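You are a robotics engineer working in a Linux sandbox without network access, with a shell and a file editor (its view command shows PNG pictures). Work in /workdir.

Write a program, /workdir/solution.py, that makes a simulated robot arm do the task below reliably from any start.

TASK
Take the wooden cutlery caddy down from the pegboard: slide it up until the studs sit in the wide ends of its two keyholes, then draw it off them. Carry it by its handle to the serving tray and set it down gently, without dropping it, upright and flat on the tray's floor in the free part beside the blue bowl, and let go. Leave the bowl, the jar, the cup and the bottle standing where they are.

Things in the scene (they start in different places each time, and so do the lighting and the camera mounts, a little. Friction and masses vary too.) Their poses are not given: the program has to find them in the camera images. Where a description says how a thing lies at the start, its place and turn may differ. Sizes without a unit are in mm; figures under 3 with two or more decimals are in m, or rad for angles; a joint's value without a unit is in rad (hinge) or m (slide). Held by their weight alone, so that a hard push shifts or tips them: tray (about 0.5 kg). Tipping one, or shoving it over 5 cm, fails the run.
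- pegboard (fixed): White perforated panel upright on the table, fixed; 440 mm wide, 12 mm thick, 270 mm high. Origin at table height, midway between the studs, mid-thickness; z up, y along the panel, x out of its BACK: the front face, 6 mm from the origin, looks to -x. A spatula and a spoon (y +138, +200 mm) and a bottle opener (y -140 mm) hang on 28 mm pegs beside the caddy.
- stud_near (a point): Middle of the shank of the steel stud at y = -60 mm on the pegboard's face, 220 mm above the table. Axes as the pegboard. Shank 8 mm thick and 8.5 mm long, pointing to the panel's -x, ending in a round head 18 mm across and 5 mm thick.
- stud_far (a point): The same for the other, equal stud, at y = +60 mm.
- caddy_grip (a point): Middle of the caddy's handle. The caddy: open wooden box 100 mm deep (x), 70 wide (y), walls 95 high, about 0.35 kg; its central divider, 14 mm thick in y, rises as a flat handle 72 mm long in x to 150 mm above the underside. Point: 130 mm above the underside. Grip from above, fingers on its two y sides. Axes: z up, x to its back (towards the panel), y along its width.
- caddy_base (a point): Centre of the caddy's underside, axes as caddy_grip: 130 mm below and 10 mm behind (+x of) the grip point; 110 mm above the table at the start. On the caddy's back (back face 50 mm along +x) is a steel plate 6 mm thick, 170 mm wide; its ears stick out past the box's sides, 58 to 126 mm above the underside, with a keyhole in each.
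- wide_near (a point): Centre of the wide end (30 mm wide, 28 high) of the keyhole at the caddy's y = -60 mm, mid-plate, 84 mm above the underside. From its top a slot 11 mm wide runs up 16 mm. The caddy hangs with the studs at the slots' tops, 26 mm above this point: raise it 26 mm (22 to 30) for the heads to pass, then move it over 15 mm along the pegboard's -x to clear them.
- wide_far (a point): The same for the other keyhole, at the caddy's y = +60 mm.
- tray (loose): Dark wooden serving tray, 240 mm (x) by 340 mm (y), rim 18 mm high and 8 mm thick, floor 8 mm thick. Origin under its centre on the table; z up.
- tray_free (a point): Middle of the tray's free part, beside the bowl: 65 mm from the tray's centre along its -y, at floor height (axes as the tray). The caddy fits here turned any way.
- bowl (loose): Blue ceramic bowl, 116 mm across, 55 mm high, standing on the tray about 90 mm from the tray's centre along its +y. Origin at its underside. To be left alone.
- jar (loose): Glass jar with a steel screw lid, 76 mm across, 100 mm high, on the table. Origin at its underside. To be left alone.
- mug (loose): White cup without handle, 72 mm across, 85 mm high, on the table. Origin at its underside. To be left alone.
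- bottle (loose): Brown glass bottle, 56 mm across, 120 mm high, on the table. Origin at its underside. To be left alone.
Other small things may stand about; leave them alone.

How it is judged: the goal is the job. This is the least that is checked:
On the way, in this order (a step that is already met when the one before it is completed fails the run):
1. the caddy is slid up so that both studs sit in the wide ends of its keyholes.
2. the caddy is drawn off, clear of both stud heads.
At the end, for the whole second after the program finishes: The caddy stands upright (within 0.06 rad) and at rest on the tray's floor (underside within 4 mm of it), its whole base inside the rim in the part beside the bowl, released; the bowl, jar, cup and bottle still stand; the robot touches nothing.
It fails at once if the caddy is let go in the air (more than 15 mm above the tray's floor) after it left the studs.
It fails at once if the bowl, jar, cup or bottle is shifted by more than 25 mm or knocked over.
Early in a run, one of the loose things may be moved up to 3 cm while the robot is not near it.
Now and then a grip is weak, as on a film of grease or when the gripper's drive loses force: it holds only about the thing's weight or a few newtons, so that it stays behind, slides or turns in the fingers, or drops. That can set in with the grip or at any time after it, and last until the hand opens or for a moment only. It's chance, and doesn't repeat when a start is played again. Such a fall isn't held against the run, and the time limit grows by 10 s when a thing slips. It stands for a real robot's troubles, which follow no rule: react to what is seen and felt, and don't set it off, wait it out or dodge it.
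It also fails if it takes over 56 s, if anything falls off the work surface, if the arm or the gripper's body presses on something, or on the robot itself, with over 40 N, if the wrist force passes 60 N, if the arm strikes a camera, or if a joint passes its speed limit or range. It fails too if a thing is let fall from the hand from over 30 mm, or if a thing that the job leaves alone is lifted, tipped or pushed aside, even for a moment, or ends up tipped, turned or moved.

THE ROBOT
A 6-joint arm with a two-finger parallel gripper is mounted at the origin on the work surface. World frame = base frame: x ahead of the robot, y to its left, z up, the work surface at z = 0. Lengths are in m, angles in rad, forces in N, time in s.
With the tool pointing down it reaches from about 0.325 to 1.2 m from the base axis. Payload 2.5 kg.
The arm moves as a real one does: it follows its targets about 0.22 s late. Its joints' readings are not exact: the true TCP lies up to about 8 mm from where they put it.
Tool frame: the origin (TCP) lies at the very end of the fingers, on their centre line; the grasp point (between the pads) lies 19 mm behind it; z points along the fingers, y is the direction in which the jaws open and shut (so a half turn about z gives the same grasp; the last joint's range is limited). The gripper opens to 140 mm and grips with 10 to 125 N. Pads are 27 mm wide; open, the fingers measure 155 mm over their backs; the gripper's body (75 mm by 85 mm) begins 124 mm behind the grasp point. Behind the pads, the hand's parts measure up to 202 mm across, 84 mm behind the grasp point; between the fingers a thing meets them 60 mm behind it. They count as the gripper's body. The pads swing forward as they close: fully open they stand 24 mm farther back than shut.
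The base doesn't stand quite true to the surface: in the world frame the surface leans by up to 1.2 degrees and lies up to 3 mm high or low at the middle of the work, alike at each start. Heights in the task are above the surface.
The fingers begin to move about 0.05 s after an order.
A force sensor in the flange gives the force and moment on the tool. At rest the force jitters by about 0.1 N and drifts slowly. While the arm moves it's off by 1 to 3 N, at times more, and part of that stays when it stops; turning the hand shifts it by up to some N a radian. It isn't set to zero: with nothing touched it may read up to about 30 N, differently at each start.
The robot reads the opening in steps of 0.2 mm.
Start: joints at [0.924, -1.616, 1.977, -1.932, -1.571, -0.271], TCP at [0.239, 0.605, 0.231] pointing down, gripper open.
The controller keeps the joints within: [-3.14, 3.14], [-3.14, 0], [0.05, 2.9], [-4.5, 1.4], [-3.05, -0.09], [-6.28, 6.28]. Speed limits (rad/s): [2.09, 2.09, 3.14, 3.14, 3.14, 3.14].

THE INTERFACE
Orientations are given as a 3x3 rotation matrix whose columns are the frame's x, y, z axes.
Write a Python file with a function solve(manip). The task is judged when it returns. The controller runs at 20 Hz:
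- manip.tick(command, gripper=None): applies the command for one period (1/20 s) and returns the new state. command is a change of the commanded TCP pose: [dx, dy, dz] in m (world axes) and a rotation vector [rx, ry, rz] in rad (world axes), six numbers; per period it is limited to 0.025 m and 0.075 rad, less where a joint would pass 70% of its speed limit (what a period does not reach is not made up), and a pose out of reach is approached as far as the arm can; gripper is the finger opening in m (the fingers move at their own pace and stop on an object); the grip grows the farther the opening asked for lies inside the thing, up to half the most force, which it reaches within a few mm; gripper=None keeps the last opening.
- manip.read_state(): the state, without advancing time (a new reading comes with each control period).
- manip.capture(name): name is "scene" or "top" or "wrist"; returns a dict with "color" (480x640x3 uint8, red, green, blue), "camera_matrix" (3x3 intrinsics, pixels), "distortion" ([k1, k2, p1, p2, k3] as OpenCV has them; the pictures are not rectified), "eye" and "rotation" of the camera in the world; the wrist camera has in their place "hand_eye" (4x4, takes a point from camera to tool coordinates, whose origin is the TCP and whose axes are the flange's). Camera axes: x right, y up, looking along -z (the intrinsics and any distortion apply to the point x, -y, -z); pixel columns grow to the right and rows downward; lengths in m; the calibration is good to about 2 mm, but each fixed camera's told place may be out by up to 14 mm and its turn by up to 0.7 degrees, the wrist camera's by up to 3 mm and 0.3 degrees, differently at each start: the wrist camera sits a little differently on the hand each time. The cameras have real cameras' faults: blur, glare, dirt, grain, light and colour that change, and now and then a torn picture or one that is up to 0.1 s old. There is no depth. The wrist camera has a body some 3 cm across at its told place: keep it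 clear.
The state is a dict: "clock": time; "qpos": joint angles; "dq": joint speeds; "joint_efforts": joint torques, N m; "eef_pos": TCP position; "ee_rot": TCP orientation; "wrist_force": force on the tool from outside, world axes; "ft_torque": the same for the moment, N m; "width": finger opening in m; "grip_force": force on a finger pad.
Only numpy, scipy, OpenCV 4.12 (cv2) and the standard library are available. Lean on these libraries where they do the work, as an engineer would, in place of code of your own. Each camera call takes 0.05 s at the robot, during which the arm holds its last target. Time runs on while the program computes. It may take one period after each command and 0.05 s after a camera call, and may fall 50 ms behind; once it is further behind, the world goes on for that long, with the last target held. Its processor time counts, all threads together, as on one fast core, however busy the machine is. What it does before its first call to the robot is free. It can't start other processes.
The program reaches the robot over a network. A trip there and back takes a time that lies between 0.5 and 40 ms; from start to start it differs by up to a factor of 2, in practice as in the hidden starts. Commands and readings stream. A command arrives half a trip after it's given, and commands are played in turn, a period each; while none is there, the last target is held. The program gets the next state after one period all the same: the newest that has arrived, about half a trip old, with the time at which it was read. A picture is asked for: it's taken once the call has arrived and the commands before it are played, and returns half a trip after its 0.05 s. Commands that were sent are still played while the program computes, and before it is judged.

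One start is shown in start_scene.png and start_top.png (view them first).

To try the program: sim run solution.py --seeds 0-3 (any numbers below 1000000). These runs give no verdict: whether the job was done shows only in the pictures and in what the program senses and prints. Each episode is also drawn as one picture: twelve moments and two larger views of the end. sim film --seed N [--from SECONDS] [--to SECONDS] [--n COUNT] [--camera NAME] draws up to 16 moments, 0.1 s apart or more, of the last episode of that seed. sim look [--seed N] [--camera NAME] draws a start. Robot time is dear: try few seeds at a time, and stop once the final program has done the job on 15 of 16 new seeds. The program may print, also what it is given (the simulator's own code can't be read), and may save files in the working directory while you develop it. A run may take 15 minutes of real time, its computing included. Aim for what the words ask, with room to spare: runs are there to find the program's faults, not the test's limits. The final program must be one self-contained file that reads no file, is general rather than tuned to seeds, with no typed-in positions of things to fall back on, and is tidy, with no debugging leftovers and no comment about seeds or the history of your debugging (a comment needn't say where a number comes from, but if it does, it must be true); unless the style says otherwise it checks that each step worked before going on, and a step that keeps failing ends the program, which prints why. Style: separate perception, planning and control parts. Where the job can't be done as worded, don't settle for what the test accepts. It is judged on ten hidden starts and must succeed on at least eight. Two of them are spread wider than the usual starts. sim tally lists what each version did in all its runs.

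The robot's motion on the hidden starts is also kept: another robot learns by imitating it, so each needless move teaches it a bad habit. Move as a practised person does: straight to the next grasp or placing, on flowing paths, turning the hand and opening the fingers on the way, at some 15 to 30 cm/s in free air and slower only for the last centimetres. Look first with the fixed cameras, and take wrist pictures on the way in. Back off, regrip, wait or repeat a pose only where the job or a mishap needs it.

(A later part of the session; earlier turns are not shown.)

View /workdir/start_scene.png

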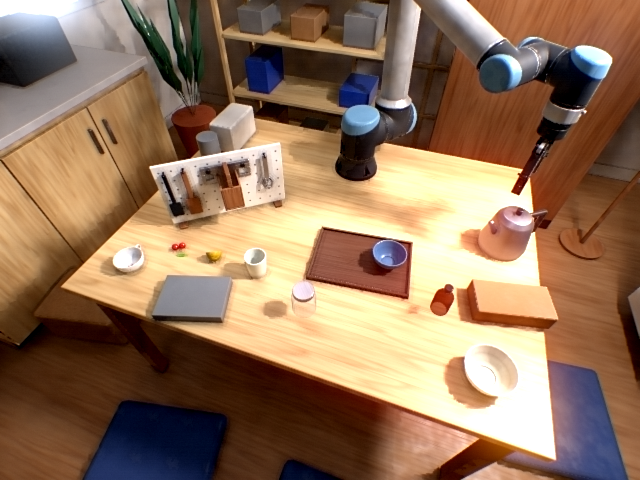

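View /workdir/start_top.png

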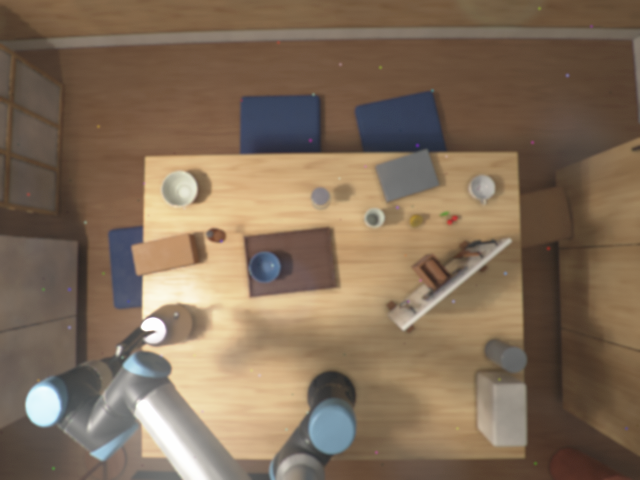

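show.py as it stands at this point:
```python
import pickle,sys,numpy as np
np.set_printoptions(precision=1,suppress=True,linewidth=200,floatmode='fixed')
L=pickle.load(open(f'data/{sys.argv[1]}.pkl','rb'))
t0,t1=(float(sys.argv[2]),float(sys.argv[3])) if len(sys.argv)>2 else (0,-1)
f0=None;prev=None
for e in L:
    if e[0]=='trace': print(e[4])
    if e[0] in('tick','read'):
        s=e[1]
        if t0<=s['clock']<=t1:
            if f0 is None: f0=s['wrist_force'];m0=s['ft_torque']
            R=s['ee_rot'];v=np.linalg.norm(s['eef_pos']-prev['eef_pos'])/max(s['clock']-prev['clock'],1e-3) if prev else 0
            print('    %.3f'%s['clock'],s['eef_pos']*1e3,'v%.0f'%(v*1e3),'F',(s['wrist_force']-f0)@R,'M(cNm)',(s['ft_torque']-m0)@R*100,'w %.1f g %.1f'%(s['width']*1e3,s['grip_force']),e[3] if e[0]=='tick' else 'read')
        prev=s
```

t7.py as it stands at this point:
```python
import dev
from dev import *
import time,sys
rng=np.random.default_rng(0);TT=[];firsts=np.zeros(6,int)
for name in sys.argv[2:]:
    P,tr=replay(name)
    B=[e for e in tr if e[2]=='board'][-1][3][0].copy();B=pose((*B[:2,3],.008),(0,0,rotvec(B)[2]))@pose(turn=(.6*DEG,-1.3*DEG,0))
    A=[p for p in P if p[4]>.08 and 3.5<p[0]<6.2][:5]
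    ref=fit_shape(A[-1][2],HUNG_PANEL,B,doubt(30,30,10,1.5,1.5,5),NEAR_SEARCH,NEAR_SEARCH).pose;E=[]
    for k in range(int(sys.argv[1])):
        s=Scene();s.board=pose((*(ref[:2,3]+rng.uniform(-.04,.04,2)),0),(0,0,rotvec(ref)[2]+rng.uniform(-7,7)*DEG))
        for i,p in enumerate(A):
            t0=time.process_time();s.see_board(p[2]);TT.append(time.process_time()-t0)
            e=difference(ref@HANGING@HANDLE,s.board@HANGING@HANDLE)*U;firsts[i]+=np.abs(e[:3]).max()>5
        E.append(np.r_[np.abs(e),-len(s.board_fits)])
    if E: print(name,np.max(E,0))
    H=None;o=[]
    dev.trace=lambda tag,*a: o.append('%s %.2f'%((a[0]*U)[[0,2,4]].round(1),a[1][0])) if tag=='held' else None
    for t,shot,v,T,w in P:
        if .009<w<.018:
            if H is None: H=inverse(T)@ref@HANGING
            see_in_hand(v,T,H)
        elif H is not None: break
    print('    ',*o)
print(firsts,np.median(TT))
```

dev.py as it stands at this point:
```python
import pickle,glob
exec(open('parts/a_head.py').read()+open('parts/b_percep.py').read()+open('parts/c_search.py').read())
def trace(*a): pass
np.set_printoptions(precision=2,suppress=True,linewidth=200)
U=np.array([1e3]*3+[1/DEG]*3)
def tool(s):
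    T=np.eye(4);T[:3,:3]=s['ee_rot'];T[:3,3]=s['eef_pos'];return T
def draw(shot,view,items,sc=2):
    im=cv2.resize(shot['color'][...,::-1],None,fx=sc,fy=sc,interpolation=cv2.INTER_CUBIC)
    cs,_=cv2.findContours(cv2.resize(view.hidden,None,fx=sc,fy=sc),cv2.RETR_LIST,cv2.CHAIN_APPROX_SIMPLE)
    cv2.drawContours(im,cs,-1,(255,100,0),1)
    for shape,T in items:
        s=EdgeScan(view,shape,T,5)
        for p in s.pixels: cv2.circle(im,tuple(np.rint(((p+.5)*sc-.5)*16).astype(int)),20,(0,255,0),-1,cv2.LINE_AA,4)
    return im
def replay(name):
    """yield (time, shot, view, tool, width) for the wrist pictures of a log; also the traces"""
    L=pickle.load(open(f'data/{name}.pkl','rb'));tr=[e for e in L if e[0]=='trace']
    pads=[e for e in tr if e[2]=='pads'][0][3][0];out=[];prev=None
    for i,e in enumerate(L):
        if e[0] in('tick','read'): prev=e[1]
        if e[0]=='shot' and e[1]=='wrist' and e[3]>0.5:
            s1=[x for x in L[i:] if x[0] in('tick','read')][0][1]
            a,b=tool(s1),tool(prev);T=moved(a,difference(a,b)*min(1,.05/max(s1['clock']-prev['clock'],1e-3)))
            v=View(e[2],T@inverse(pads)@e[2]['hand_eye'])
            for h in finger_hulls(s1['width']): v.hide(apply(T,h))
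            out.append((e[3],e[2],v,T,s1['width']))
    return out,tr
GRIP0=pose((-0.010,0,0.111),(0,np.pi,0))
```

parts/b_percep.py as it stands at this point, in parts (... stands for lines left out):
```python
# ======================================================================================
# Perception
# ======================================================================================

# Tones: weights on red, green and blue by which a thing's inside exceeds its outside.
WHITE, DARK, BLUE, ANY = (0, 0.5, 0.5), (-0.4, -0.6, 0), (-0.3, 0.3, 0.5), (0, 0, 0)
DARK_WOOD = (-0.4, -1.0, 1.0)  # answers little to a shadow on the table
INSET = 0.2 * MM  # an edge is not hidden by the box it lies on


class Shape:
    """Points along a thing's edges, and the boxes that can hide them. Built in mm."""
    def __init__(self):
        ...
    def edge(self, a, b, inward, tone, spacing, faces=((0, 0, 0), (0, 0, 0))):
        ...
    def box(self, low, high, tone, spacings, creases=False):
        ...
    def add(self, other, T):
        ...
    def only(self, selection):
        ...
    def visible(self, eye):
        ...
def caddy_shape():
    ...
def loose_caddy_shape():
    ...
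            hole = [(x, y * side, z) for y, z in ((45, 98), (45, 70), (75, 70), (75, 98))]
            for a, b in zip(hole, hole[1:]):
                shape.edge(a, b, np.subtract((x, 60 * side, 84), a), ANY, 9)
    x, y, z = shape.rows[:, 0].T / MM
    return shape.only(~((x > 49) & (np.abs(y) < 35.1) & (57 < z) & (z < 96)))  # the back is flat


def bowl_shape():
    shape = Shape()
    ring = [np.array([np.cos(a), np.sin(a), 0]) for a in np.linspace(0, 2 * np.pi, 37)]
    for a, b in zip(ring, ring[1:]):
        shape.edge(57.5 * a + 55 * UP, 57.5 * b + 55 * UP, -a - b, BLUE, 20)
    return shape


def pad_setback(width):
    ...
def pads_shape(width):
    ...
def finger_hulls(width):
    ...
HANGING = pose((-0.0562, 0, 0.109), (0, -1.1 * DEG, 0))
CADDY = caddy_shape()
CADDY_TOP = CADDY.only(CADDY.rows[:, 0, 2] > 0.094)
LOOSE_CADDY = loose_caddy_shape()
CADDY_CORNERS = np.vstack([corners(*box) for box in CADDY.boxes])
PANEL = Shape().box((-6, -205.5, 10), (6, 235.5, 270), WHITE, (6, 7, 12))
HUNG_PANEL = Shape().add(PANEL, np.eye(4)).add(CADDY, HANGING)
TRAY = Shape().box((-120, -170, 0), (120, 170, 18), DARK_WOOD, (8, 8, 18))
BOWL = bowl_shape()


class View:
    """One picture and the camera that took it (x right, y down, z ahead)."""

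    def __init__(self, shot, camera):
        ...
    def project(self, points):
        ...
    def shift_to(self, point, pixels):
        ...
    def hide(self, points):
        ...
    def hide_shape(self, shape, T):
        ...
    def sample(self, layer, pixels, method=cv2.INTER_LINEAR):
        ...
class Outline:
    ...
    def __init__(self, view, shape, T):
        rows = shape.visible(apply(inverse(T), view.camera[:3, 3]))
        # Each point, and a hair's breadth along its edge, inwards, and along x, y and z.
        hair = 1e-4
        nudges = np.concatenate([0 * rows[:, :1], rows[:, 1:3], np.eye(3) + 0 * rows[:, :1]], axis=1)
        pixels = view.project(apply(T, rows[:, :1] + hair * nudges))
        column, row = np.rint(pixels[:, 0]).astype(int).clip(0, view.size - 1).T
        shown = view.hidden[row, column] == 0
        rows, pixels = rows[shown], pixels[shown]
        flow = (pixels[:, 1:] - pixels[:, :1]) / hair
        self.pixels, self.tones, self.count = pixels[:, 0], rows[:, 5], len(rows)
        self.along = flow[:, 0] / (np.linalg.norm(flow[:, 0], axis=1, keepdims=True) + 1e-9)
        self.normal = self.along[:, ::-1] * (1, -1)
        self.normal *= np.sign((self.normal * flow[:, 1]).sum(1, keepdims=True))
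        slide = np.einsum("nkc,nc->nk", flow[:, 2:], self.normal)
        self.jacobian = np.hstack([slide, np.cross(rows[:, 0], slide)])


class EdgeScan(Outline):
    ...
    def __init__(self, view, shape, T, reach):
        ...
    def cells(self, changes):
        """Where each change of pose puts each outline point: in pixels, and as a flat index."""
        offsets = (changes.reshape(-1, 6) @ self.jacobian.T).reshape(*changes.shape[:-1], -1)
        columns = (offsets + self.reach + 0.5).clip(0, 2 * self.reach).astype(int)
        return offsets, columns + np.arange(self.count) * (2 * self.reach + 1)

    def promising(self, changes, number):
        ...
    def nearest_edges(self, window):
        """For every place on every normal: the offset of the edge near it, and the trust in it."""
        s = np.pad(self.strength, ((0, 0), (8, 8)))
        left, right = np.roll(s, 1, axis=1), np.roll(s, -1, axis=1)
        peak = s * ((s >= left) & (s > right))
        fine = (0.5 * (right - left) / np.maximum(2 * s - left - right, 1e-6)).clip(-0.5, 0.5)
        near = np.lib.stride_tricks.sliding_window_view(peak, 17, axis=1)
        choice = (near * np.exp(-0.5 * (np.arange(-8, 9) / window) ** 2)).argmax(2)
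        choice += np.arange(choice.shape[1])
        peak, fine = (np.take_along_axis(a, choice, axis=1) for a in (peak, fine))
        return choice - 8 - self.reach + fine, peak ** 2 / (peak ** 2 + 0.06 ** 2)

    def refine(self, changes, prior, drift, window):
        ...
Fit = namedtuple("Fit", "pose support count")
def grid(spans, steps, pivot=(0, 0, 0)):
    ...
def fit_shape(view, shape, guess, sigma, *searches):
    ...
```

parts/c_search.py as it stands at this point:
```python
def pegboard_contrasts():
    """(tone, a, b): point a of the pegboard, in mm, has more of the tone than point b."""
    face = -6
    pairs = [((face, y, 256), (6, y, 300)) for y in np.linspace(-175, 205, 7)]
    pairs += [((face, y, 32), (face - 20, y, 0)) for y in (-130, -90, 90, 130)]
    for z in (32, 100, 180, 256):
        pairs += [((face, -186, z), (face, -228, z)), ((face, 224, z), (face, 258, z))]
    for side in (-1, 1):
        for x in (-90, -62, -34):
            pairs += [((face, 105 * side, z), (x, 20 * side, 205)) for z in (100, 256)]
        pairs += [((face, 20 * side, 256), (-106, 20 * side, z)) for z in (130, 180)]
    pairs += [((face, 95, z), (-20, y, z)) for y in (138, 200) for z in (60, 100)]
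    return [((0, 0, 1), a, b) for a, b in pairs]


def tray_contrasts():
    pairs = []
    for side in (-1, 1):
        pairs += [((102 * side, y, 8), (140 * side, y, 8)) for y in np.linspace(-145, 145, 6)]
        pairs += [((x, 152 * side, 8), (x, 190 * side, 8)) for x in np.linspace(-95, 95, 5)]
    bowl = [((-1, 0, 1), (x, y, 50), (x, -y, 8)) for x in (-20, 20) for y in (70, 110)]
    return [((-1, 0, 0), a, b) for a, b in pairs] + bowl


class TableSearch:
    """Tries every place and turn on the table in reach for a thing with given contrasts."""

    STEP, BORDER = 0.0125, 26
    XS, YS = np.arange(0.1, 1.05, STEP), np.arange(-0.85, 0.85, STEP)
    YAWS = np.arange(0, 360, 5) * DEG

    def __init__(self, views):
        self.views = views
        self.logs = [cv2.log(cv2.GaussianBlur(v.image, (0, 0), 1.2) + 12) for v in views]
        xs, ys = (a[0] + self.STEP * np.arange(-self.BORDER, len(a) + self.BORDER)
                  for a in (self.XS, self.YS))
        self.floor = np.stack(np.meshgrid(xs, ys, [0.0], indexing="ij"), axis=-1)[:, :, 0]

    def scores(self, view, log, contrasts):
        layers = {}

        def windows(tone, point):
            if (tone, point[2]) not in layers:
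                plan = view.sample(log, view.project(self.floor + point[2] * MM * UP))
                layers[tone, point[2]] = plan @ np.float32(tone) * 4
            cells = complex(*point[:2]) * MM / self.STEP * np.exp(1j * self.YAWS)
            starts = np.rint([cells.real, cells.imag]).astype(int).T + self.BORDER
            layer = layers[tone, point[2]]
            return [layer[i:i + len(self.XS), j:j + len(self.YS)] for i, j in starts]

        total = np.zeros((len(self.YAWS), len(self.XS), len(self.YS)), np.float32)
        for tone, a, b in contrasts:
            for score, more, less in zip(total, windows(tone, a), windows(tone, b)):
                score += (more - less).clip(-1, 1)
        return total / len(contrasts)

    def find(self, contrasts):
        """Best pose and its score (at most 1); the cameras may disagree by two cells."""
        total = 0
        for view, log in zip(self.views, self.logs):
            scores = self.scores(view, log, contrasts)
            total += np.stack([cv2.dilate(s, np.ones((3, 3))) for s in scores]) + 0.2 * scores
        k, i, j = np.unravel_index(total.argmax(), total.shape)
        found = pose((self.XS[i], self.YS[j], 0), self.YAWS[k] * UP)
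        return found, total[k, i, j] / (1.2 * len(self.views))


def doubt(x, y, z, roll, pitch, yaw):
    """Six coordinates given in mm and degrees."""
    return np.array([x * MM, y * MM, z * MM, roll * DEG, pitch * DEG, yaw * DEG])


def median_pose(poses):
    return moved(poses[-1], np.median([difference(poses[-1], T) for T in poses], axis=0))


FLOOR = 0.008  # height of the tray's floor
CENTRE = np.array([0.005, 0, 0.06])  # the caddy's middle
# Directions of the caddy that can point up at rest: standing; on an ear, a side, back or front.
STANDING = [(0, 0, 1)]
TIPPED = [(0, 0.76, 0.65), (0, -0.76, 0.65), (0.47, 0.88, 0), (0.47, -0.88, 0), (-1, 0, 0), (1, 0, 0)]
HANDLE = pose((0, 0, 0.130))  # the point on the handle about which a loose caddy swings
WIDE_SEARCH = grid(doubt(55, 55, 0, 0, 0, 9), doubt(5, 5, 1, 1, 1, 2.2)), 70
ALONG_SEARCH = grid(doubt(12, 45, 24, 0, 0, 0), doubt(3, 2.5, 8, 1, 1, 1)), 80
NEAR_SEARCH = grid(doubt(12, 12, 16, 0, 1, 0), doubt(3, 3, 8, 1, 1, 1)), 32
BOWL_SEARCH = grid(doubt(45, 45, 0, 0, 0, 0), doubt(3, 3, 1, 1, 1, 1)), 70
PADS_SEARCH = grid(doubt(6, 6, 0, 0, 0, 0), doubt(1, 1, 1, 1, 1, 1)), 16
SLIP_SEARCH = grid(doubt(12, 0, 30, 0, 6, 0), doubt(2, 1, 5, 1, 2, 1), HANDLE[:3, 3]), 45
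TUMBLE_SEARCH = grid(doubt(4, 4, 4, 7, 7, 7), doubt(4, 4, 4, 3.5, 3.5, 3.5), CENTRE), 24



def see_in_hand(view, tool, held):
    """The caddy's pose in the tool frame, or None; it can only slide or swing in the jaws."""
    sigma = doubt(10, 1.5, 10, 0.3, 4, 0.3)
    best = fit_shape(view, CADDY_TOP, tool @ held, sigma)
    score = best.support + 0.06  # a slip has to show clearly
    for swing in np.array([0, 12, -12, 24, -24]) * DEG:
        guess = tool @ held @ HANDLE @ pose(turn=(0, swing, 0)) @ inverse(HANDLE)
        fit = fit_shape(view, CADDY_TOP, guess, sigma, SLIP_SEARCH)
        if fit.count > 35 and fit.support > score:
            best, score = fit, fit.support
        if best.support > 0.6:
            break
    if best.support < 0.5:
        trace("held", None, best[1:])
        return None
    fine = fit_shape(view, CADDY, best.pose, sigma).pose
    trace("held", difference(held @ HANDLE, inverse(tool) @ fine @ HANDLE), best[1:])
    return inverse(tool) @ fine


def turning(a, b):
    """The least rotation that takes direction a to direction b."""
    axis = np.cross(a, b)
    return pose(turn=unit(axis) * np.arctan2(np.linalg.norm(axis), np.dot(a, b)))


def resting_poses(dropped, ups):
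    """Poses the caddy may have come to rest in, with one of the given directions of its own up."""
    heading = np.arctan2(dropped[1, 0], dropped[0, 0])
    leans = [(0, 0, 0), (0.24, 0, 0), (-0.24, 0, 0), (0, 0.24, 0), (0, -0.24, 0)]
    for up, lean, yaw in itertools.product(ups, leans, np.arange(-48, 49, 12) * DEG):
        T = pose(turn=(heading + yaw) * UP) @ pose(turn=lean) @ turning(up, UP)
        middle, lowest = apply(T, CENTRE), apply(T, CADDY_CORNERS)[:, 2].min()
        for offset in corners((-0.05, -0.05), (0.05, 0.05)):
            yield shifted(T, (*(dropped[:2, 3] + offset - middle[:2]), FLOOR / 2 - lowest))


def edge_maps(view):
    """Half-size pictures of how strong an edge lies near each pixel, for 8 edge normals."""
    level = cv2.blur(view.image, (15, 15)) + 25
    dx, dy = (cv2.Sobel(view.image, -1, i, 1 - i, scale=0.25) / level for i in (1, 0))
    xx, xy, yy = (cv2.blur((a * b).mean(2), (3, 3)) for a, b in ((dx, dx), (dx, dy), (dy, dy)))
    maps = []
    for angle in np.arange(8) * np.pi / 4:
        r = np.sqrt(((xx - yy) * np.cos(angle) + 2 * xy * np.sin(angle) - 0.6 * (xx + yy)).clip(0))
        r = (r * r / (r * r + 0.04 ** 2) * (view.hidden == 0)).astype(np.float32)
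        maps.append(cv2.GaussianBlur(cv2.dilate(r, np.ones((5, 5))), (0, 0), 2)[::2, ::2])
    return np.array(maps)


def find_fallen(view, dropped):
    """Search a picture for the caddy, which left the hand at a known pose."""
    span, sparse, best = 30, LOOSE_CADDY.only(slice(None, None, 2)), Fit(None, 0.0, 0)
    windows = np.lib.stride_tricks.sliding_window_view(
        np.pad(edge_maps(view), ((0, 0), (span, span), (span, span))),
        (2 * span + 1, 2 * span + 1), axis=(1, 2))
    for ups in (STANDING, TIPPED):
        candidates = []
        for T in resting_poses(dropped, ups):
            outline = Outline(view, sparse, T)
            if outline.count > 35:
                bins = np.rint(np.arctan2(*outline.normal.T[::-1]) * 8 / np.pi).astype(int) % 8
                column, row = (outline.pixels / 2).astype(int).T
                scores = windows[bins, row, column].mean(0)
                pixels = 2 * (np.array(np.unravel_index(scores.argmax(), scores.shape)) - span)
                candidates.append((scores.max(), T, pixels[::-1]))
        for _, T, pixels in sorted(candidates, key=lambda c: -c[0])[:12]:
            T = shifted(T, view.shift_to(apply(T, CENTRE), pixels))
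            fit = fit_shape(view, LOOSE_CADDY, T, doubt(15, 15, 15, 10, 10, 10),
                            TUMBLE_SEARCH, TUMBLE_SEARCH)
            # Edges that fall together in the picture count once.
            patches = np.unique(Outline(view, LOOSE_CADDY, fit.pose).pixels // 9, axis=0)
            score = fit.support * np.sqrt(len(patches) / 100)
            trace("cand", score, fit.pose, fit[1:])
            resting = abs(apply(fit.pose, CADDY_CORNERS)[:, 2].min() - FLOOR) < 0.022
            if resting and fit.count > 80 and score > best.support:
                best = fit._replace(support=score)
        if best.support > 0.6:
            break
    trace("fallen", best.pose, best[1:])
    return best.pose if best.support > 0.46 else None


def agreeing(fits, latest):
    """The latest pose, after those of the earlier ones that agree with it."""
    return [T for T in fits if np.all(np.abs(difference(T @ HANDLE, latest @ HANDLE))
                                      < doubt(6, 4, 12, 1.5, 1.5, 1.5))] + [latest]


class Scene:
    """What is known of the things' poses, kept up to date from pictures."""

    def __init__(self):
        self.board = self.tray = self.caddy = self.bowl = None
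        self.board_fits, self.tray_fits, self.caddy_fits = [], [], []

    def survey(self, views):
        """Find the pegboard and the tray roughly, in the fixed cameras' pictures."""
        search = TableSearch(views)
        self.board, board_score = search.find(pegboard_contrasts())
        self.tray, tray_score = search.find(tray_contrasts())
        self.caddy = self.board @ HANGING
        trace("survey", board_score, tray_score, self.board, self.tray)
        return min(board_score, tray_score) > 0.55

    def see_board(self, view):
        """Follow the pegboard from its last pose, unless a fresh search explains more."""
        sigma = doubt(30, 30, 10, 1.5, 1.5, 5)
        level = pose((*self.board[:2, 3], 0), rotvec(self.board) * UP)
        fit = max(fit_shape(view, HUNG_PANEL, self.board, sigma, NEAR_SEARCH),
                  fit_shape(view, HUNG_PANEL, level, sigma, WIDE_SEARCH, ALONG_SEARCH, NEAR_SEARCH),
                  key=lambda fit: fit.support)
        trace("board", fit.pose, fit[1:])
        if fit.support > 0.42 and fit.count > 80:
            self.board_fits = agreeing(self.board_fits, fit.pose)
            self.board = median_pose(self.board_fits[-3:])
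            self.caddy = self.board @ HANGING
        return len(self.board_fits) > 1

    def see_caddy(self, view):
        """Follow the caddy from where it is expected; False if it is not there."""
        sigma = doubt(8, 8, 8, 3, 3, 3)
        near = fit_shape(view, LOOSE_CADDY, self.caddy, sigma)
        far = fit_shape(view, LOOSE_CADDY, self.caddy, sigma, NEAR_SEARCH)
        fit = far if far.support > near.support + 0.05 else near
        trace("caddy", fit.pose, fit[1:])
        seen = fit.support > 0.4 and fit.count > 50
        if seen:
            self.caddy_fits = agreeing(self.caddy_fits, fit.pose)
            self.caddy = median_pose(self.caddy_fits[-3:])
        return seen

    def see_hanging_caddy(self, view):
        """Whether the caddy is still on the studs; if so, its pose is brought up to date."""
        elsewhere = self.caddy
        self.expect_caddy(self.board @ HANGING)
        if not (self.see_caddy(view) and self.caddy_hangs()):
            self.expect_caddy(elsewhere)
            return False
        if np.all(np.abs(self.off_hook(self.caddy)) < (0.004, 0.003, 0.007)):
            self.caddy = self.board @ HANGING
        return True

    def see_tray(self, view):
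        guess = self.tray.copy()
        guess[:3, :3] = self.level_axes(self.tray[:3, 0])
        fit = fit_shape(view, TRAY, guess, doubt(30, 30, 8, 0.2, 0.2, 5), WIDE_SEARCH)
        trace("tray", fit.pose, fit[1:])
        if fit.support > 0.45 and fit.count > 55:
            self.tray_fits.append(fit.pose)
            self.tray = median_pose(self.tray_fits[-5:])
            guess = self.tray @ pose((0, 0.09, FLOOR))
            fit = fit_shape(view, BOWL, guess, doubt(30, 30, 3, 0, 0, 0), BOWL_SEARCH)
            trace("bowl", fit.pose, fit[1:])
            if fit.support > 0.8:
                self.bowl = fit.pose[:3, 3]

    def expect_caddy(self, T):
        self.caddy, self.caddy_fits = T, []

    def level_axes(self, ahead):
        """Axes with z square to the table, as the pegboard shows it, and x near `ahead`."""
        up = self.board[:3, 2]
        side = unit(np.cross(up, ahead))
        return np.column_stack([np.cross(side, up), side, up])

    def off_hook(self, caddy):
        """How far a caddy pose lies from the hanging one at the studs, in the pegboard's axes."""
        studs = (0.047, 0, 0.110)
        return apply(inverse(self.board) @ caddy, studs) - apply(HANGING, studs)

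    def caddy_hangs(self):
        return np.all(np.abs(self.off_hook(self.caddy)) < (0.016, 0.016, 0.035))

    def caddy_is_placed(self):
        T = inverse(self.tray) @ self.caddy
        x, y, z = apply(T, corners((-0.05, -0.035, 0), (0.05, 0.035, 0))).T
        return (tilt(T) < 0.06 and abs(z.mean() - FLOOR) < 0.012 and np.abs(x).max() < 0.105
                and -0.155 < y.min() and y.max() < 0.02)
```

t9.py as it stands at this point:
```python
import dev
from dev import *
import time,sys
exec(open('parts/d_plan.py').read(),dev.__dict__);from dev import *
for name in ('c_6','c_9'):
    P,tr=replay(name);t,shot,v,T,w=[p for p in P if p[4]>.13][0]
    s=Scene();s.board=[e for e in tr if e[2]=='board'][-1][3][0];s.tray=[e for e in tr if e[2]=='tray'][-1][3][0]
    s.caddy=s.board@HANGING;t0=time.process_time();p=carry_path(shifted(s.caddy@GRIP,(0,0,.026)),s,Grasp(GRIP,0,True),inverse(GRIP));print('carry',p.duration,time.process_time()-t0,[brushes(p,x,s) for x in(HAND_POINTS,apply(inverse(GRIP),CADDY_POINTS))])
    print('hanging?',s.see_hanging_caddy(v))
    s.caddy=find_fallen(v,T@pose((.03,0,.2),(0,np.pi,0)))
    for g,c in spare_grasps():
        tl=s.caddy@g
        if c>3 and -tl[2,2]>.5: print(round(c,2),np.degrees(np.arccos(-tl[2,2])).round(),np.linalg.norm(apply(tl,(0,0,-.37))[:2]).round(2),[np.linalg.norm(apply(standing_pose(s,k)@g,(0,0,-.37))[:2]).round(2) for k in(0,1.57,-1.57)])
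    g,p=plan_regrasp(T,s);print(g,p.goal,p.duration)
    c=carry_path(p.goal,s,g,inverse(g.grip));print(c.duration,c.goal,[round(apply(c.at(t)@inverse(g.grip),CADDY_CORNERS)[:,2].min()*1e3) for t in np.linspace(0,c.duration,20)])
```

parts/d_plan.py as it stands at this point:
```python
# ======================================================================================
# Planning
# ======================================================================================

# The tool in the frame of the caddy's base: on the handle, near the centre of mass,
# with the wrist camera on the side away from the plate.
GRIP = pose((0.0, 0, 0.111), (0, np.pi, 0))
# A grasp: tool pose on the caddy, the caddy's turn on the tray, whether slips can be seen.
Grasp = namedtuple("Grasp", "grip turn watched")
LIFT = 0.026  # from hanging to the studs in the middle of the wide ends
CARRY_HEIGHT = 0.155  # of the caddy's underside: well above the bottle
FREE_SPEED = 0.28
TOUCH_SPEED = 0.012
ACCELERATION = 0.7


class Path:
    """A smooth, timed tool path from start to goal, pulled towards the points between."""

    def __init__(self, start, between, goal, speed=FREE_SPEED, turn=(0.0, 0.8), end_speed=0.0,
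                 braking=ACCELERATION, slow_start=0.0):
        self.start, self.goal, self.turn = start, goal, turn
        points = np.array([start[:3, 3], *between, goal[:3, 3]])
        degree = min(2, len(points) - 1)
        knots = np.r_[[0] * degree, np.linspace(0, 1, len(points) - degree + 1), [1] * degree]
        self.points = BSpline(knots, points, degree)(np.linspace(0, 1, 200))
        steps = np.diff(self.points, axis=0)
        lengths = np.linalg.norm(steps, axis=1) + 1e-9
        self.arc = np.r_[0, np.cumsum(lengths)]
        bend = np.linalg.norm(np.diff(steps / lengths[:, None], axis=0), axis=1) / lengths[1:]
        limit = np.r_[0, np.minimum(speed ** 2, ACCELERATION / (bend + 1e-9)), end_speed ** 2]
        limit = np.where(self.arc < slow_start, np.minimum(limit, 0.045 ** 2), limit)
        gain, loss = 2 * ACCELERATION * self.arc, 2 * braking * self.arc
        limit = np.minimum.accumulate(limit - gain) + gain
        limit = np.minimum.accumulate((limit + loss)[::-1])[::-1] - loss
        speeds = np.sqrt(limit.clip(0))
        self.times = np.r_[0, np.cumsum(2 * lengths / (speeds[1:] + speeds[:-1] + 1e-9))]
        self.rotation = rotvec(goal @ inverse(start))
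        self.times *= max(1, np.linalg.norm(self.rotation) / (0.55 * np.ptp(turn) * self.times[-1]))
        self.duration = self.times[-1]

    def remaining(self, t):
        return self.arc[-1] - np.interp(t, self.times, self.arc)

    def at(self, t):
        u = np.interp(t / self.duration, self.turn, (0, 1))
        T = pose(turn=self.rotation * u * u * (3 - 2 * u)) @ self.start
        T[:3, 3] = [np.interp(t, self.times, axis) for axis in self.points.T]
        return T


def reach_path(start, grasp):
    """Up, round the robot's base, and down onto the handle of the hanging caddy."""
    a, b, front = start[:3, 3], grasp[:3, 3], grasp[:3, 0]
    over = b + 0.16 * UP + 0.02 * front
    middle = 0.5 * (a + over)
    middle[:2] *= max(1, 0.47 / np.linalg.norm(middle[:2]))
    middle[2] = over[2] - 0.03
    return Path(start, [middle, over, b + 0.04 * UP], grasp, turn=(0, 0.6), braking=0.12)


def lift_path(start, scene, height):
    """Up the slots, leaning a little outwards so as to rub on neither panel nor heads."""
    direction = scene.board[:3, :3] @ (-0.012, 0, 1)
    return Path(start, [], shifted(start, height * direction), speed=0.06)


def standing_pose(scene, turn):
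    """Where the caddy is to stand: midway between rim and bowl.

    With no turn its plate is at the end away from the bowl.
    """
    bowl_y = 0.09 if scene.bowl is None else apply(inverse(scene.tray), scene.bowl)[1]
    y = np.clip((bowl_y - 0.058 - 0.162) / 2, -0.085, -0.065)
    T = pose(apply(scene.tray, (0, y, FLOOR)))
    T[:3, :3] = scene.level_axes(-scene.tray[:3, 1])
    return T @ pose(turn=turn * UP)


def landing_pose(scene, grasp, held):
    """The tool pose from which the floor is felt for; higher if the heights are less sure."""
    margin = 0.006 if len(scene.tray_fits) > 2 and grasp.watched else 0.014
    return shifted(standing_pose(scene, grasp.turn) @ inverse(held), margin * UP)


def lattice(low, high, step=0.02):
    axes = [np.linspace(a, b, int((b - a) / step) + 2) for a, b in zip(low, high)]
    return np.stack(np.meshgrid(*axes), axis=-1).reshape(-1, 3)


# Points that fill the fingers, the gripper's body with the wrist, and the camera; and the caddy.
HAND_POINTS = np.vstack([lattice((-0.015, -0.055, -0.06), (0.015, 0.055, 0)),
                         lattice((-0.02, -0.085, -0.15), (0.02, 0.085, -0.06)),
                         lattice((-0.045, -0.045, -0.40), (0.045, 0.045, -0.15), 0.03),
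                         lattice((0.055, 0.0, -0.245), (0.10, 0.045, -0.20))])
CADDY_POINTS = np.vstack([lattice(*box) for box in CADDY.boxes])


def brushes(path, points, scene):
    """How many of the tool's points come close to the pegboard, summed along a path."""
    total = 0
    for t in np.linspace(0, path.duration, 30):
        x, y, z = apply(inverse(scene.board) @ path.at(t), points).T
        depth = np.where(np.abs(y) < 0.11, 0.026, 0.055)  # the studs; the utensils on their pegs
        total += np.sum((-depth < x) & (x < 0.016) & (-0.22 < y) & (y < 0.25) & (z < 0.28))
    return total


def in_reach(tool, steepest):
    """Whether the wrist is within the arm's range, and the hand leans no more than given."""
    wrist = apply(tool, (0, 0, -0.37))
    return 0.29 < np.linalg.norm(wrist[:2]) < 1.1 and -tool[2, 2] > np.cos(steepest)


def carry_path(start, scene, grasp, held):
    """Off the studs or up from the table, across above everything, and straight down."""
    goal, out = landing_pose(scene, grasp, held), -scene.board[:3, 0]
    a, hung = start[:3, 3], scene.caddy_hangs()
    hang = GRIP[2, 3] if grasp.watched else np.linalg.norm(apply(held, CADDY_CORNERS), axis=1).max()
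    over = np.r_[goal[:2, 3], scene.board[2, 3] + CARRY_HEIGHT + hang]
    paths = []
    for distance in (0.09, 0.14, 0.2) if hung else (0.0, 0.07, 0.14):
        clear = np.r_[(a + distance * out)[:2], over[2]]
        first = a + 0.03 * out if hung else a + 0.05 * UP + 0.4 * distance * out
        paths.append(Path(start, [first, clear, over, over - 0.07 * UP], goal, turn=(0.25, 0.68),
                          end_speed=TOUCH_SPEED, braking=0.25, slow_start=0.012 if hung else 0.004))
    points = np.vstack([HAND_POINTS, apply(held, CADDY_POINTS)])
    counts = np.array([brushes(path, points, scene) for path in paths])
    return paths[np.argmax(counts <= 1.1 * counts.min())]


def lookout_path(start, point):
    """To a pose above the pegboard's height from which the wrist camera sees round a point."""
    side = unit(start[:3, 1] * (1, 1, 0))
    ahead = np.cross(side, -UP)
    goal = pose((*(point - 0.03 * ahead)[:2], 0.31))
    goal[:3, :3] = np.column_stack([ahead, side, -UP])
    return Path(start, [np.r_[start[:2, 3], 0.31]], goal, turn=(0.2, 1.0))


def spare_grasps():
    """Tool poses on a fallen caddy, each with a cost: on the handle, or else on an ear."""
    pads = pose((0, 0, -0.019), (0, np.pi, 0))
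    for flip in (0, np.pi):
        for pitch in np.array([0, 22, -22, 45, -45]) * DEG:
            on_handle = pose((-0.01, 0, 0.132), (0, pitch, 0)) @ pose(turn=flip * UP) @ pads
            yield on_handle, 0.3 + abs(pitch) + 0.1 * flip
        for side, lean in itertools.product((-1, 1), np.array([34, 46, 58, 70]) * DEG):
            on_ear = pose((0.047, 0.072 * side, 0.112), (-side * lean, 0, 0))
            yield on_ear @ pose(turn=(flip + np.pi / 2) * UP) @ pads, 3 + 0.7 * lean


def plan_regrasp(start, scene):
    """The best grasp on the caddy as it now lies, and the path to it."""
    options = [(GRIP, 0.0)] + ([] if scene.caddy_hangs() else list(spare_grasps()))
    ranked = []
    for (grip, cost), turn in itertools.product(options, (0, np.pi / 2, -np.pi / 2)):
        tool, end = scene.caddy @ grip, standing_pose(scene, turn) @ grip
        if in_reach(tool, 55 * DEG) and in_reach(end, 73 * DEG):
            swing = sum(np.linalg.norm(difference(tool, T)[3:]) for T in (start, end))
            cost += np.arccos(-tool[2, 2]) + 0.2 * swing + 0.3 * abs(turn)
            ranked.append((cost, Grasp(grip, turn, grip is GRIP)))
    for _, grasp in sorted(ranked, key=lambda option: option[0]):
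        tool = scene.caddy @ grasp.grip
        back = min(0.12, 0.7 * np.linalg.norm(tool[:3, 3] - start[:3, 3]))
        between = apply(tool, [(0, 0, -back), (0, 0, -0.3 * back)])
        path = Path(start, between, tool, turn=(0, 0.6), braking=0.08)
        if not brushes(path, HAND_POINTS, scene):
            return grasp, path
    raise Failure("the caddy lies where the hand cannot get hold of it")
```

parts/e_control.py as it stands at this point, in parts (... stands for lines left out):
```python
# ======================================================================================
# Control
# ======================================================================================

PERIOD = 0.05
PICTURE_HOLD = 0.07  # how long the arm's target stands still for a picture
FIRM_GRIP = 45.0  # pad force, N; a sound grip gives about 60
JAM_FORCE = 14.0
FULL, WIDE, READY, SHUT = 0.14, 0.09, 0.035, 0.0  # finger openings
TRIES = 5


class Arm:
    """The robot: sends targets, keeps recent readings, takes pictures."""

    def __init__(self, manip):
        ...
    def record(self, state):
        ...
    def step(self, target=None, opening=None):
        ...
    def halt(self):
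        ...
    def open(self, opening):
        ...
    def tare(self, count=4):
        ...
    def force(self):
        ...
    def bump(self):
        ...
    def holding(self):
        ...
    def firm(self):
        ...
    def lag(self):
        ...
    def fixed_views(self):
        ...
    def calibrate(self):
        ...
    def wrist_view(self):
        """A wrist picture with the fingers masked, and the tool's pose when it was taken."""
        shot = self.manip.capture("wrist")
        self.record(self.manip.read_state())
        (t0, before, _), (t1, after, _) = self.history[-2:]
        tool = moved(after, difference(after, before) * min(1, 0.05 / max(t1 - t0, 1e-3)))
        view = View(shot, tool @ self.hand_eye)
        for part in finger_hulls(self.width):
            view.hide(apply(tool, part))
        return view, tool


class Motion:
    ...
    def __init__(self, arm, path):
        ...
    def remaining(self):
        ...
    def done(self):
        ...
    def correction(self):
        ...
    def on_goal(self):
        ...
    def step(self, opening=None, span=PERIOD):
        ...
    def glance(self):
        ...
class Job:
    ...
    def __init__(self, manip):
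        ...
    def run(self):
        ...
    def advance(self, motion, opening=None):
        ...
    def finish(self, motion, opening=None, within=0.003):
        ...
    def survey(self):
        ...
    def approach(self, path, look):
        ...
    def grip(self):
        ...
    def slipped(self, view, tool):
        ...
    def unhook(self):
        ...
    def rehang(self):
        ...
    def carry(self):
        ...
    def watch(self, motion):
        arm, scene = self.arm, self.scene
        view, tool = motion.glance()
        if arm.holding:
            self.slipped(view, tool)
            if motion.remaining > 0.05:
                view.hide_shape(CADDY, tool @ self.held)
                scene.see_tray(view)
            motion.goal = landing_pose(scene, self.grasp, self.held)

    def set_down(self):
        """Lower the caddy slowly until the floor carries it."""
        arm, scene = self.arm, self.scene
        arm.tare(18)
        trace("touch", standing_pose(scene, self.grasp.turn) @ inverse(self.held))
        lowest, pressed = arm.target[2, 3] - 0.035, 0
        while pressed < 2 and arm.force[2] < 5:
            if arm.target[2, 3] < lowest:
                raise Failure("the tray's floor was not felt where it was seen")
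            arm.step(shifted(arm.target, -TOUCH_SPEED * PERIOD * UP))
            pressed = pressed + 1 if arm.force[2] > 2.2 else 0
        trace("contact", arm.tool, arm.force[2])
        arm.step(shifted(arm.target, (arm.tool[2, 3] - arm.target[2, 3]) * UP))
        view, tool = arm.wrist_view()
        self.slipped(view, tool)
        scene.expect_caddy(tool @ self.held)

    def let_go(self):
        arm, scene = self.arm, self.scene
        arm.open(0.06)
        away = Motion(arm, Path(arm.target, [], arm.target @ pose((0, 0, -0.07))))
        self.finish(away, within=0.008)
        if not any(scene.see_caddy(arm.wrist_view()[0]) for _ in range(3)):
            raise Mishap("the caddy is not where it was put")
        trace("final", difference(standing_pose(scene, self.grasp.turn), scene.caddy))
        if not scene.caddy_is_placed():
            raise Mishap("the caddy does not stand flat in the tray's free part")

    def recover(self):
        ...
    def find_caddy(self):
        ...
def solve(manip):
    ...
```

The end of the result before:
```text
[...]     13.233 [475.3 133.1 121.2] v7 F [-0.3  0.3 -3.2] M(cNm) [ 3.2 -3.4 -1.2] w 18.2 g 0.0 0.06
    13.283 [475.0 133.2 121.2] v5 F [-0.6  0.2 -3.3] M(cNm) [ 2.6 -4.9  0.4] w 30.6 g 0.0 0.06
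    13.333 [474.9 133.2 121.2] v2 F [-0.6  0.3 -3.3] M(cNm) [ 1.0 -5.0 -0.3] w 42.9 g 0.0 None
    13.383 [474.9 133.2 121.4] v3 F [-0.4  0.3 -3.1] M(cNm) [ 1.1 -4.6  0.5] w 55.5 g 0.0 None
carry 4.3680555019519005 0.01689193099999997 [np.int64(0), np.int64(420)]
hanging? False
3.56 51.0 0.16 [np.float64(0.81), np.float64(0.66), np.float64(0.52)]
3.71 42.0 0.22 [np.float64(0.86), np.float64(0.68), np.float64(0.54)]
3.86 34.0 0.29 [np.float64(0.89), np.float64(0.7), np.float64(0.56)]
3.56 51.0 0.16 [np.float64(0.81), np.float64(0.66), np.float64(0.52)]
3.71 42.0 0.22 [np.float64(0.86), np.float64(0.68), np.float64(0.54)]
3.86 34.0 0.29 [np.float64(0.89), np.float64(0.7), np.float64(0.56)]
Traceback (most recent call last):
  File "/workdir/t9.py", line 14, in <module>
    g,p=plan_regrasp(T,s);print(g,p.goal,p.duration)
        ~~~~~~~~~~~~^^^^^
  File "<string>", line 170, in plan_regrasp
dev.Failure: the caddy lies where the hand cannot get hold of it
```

```bash
cd /workdir; python3 show.py d_8 7.4 8.3 | grep '^ '; python3 - <<'E'
s=open('parts/b_percep.py').read()
s=s.replace("np.linspace(0, 2 * np.pi, 37)","np.linspace(0, 2 * np.pi, 73)").replace("57.5 * a + 55 * UP, 57.5 * b + 55 * UP","57 * a + 55 * UP, 57 * b + 55 * UP").replace("(-0.3, 0.3, 0.5), (0, 0, 0)","(-0.1, 0.5, 0.4), (0, 0, 0)")
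s=s.replace("def bowl_shape():\n",'def bowl_shape():\n    """The lip of the bowl, whose rounded edge shows 1 mm inside its full radius."""\n')
s=s.replace("TRAY = Shape()","SPARSE_PANEL = HUNG_PANEL.only(slice(None, None, 2))\nTRAY = Shape()")
s=s.replace("self.jacobian = np.hstack([slide, np.cross(rows[:, 0], slide)])","self.jacobian = np.hstack([slide, np.cross(rows[:, 0], slide)])")
s=s.replace("offsets = (changes.reshape(-1, 6) @ self.jacobian.T).reshape(*changes.shape[:-1], -1)","offsets = np.float32(changes).reshape(-1, 6) @ np.float32(self.jacobian).T\n        offsets = offsets.reshape(*changes.shape[:-1], -1)")
s=s.replace("(near * np.exp(-0.5 * (np.arange(-8, 9) / window) ** 2))","(near * np.float32(np.exp(-0.5 * (np.arange(-8, 9) / window) ** 2)))").replace("s = np.pad(self.strength, ((0, 0), (8, 8)))","s = np.pad(np.float32(self.strength), ((0, 0), (8, 8)))")
open('parts/b_percep.py','w').write(s)

s=open('parts/c_search.py').read()
s=s.replace('''        fit = max(fit_shape(view, HUNG_PANEL, self.board, sigma, NEAR_SEARCH),
                  fit_shape(view, HUNG_PANEL, level, sigma, WIDE_SEARCH, ALONG_SEARCH, NEAR_SEARCH),
                  key=lambda fit: fit.support)
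''','''        guesses = [self.board] if self.board_fits else []
        if len(self.board_fits) < 3:
            guesses.append(fit_shape(view, SPARSE_PANEL, level, sigma, WIDE_SEARCH, ALONG_SEARCH).pose)
        fit = max((fit_shape(view, HUNG_PANEL, guess, sigma, NEAR_SEARCH) for guess in guesses),
                  key=lambda fit: fit.support)
''')
a=s.index('    def see_tray');b=s.index('    def expect_caddy')
s=s[:a]+'''    def see_tray(self, view):
        """Follow the tray. Its height comes from the bowl's lip, which no shadow blurs."""
        guess = self.tray.copy()
        guess[:3, :3] = self.level_axes(self.tray[:3, 0])
        lip = fit_shape(view, BOWL, guess @ pose((0, 0.09, FLOOR)), doubt(30, 30, 15, 0, 0, 0),
                        BOWL_SEARCH)
        trace("bowl", lip.pose, lip[1:])
        if lip.support > 0.75 and lip.count > 26:
            self.bowl_fits.append(lip.pose)
            self.bowl = median_pose(self.bowl_fits[-3:])
            guess = guess @ pose((0, 0, apply(inverse(guess), self.bowl[:3, 3])[2] - FLOOR))
        fit = fit_shape(view, TRAY, guess, doubt(30, 30, 0, 0, 0, 5), WIDE_SEARCH)
        trace("tray", fit.pose, fit[1:])
        if fit.support > 0.4 and fit.count > 55:
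            self.tray_fits.append(fit.pose)
        self.tray = guess
        if self.tray_fits:
            change = difference(guess, median_pose(self.tray_fits[-5:]))
            self.tray = moved(guess, change * (1, 1, 0, 0, 0, 1))

'''+s[b:]
s=s.replace("self.board_fits, self.tray_fits, self.caddy_fits = [], [], []","self.board_fits, self.tray_fits, self.caddy_fits, self.bowl_fits = [], [], [], []")
s=s.replace('''        """Axes with z square to the table, as the pegboard shows it, and x near `ahead`."""
        up = self.board[:3, 2]''','''        """Axes with z square to the table and x near `ahead`.

        The pegboard's lean is partly the table's and partly the arm's own error: half is used.
        """
        up = unit(self.board[:3, 2] + UP)''')
s=s.replace("BOWL_SEARCH = grid(doubt(45, 45, 0, 0, 0, 0), doubt(3, 3, 1, 1, 1, 1)), 70","BOWL_SEARCH = grid(doubt(54, 54, 0, 0, 0, 0), doubt(3, 3, 1, 1, 1, 1)), 80")
s=s.replace('''        lip = fit_shape(view, BOWL, guess @ pose((0, 0.09, FLOOR)), doubt(30, 30, 15, 0, 0, 0),
                        BOWL_SEARCH)''','''        bowl = guess @ pose((0, 0.09, FLOOR)) if self.bowl is None else self.bowl
        lip = fit_shape(view, BOWL, bowl, doubt(30, 30, 15, 0, 0, 0), BOWL_SEARCH, BOWL_SEARCH)''')
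open('parts/c_search.py','w').write(s)

s=open('parts/d_plan.py').read()
s=s.replace("apply(inverse(scene.tray), scene.bowl)[1]","(inverse(scene.tray) @ scene.bowl)[1, 3]").replace("margin = 0.006 if len(scene.tray_fits) > 2 and grasp.watched else 0.014","margin = 0.004 if len(scene.bowl_fits) > 1 and grasp.watched else 0.012").replace("TOUCH_SPEED = 0.012","TOUCH_SPEED = 0.009").replace("0.29 < np","0.27 < np")
open('parts/d_plan.py','w').write(s)

s=open('parts/e_control.py').read()
a=s.index('        lowest, pressed');b=s.index('    def let_go')
s=s[:a]+'''        lowest = arm.target[2, 3] - 0.035
        while arm.target[2, 3] > lowest:
            arm.step(shifted(arm.target, -TOUCH_SPEED * PERIOD * UP))
            if arm.force[2] > TOUCH_FORCE:
                trace("contact", arm.tool, arm.force[2])
                arm.step(shifted(arm.target, (arm.tool[2, 3] - arm.target[2, 3]) * UP))
                view, tool = arm.wrist_view()
                if arm.force[2] > TOUCH_FORCE:  # still borne when at rest
                    self.slipped(view, tool)
                    scene.expect_caddy(tool @ self.held)
                    return
            if not arm.holding:
                raise Mishap("the caddy slipped out of the fingers")
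        raise Failure("the tray's floor was not felt where it was seen")

'''+s[b:]
s=s.replace("JAM_FORCE = 14.0","JAM_FORCE = 14.0\nTOUCH_FORCE = 2.0  # less than the caddy weighs").replace("min(1, 0.05 / max(t1 - t0, 1e-3))","min(1, 0.06 / max(t1 - t0, 1e-3))")
s=s.replace("if motion.remaining > 0.05:\n                view.hide","if motion.remaining > 0.04:\n                view.hide")
open('parts/e_control.py','w').write(s)
E
sed -i 's/min(1,.05\/max/min(1,.06\/max/' dev.py
export OMP_NUM_THREADS=1 OPENBLAS_NUM_THREADS=1; python3 t7.py 10 b_1 b_2 b_3 c_4 c_5 c_6 c_7 c_8 c_9 d_6 d_7 | cut -c1-150 | grep -v '^  '; python3 t9.py | grep -v '^3\.'
cat > t10.py <<'E'
import dev
from dev import *
import sys
for name in sys.argv[1:]:
    P,tr=replay(name);s=Scene();s.board=[e for e in tr if e[2]=='board'][-1][3][0];s.tray=[e for e in tr if e[2]=='survey'][0][3][3]
    z=[e[3][0][2,3] for e in tr if e[2]=='contact'][0]*1e3-118;o=''
    for t,shot,v,T,w in P:
        if w<.02 and T[2,3]>.17:
            v.hide_shape(CADDY,T@inverse(GRIP0 if name[0]=='b' else pose((0,0,.111),(0,np.pi,0))));s.see_tray(v)
            if s.tray_fits: o+=str((s.tray[:3,3]*1e3).round())
    print(name,'err %.1f'%(apply(s.tray,(0,-.065,0))[2]*1e3-z),len(s.bowl_fits),(inverse(s.tray)@s.bowl)[:3,3]*1e3,o)
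E
python3 t10.py b_1 b_2 b_3 d_4 d_5 d_6 d_7 d_8
```

```text
    7.417 [ 518.2 -271.5  255.6] v150 F [0.0 0.0 0.0] M(cNm) [0.0 0.0 0.0] w 12.3 g 60.7 None
    7.467 [ 522.7 -265.2  257.6] v161 F [ 0.6  0.2 -1.5] M(cNm) [-4.3 -1.2 -0.6] w 12.3 g 60.7 None
    7.517 [ 527.2 -258.3  259.7] v171 F [ 0.1  1.4 -1.7] M(cNm) [-9.6 -4.6 -0.8] w 12.3 g 60.7 None
    7.583 [ 533.2 -246.6  262.6] v201 F [-0.7  1.8 -1.5] M(cNm) [-18.5 -16.2  -1.2] w 12.3 g 60.7 read
    7.633 [ 537.4 -236.2  264.6] v228 F [ 2.2  0.1 -0.2] M(cNm) [ 3.3 31.4  0.0] w 12.3 g 60.7 None
    7.683 [ 540.8 -226.4  266.3] v212 F [-1.4  1.9 -1.1] M(cNm) [-17.2 -17.7  -1.3] w 12.3 g 60.7 None
    7.733 [ 543.9 -215.1  267.7] v236 F [-0.1  1.4 -1.5] M(cNm) [-4.9 -7.6 -1.2] w 12.3 g 60.8 None
    7.783 [ 546.8 -202.6  268.9] v257 F [ 1.3  1.6 -2.0] M(cNm) [-6.8  0.4 -1.9] w 12.3 g 60.8 None
    7.833 [ 549.3 -189.5  269.9] v267 F [-0.1  1.1 -2.3] M(cNm) [-7.5  0.4 -1.7] w 13.1 g 34.1 None
    7.883 [ 551.5 -176.1  270.6] v272 F [ 0.6  1.9 -1.5] M(cNm) [-4.5  1.9 -1.9] w 13.3 g 27.9 None
    7.942 [ 553.7 -159.9  271.2] v281 F [-1.2  2.6  0.5] M(cNm) [-12.6  14.1  -2.0] w 12.0 g 66.8 read
    7.992 [ 555.3 -145.7  271.4] v285 F [ 2.2  1.7 -1.5] M(cNm) [11.6 42.1 -3.3] w 12.0 g 66.9 None
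    8.042 [ 556.6 -133.1  271.6] v253 F [-0.0  2.4 -0.4] M(cNm) [-3.2 -3.2 -3.7] w 12.0 g 66.9 None
    8.092 [ 557.7 -120.5  271.5] v253 F [ 0.7  1.9 -0.6] M(cNm) [-4.3 -0.0 -2.5] w 12.0 g 66.9 None
    8.142 [ 558.7 -107.8  271.4] v256 F [-0.7  1.8 -0.6] M(cNm) [-3.4  3.0 -5.3] w 12.0 g 66.9 None
    8.192 [559.5 -95.1 271.6] v253 F [-2.0  2.1 -1.0] M(cNm) [-1.1  6.1 -4.3] w 12.0 g 66.9 None
    8.242 [560.3 -82.8 272.0] v247 F [-0.7  2.8 -1.6] M(cNm) [-0.6  9.0 -4.9] w 12.0 g 66.9 None
b_1 [ 0.18  0.14  0.01  0.01  0.    0.05 -4.  ]
b_2 [ 0.1   0.03  0.05  0.01  0.01  0.02 -4.  ]
b_3 [ 0.12  0.13  0.    0.05  0.01  0.04 -5.  ]
c_4 [ 0.07  0.26  1.61  0.07  0.    0.03 -5.  ]
c_5 [ 0.05  0.22  0.24  0.1   0.01  0.   -4.  ]
c_6 [ 0.17  0.15  0.05  0.04  0.06  0.   -4.  ]
c_7 [ 0.06  0.16  0.07  0.06  0.02  0.02 -5.  ]
c_8 [ 0.01  0.05  0.77  0.03  0.    0.   -4.  ]
c_9 [ 0.32  0.08  0.    0.    0.    0.03 -5.  ]
carry 4.369561899242899 0.01818794400000001 [np.int64(0), np.int64(420)]
hanging? False
Grasp(grip=array([[ 0.  ,  1.  , -0.  ,  0.05],
       [ 0.34, -0.  , -0.94,  0.05],
       [-0.94,  0.  , -0.34,  0.11],
       [ 0.  ,  0.  ,  0.  ,  1.  ]]), turn=0, watched=False) [[ 0.9   0.14  0.41  0.42]
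 [ 0.32 -0.86 -0.39 -0.04]
 [ 0.29  0.48 -0.83  0.13]
 [ 0.    0.    0.    1.  ]] 3.773289427787639
6.870282154443753 [[ 0.33  0.19 -0.92  0.53]
 [ 0.05 -0.98 -0.18  0.11]
 [-0.94  0.01 -0.34  0.13]
 [ 0.    0.    0.    1.  ]] [5, 12, 36, 77, 121, 159, 178, 182, 176, 174, 178, 182, 176, 145, 108, 78, 54, 36, 26, 21]
carry 2.6700704642181456 0.015335365999999961 [np.int64(0), np.int64(635)]
hanging? False
Grasp(grip=array([[-1.  ,  0.  ,  0.  ,  0.  ],
       [ 0.  ,  1.  ,  0.  ,  0.  ],
       [-0.  ,  0.  , -1.  ,  0.11],
       [ 0.  ,  0.  ,  0.  ,  1.  ]]), turn=0, watched=True) [[ 0.85  0.49 -0.18  0.53]
 [ 0.52 -0.8   0.29 -0.22]
 [-0.   -0.34 -0.94  0.12]
 [ 0.    0.    0.    1.  ]] 2.511285663498668
 [ 0.98 -0.21 -0.01 -0.03]
 [-0.01  0.   -1.    0.12]
 [ 0.    0.    0.    1.  ]] [7, 13, 33, 66, 97, 122, 141, 153, 156, 156, 154, 148, 135, 114, 84, 58, 38, 24, 15, 10]
b_1 err 3.0 2 [-5.17 93.97  8.  ] [516.  37.   0.][517.  36.   0.][517.  37.   6.][517.  39.   6.]
b_2 err 3.5 3 [ -2.91 105.22   8.  ] [558. 159.   0.][559. 159.   0.][559. 160.   5.][559. 162.   6.][559. 164.   5.]
b_3 err 1.2 3 [ -2.61 104.04   8.  ] [575. 154.  -0.][575. 149.   1.][575. 146.   3.][575. 146.   3.]
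d_4 err 2.2 3 [-2.18 95.67  8.  ] [500. 104.  -0.][499. 103.  -0.][500. 101.  -0.][500. 101.   3.][500. 101.   4.][502. 101.   4.]
d_5 err 3.4 2 [  4.41 102.67   8.  ] [426. 248.  -0.][424. 244.   0.][422. 240.   0.][422. 243.   6.][422. 243.   6.]
d_6 err 1.1 3 [-25.94 111.43   8.  ] [460. 185.   0.][463. 185.   0.][466. 187.  -0.][466. 187.   4.][466. 187.   4.][467. 187.   4.]
d_7 err 3.2 2 [-10.08 100.71   8.  ] [474. 220.  -0.][470. 216.   0.][468. 215.   5.][467. 215.   5.]
d_8 err -1.2 3 [-15.08  78.52   8.  ] [572.  35.   0.][571.  43.   8.][570.  50.   8.][569.  50.   7.]
Traceback (most recent call last):
  File "/workdir/t7.py", line 22, in <module>
    see_in_hand(v,T,H)
    ~~~~~~~~~~~^^^^^^^
  File "<string>", line 475, in see_in_hand
  File "/workdir/t7.py", line 18, in <lambda>
    dev.trace=lambda tag,*a: o.append('%s %.2f'%((a[0]*U)[[0,2,4]].round(1),a[1][0])) if tag=='held' else None
                                                  ~~~~^~
TypeError: unsupported operand type(s) for *: 'NoneType' and 'float'
```

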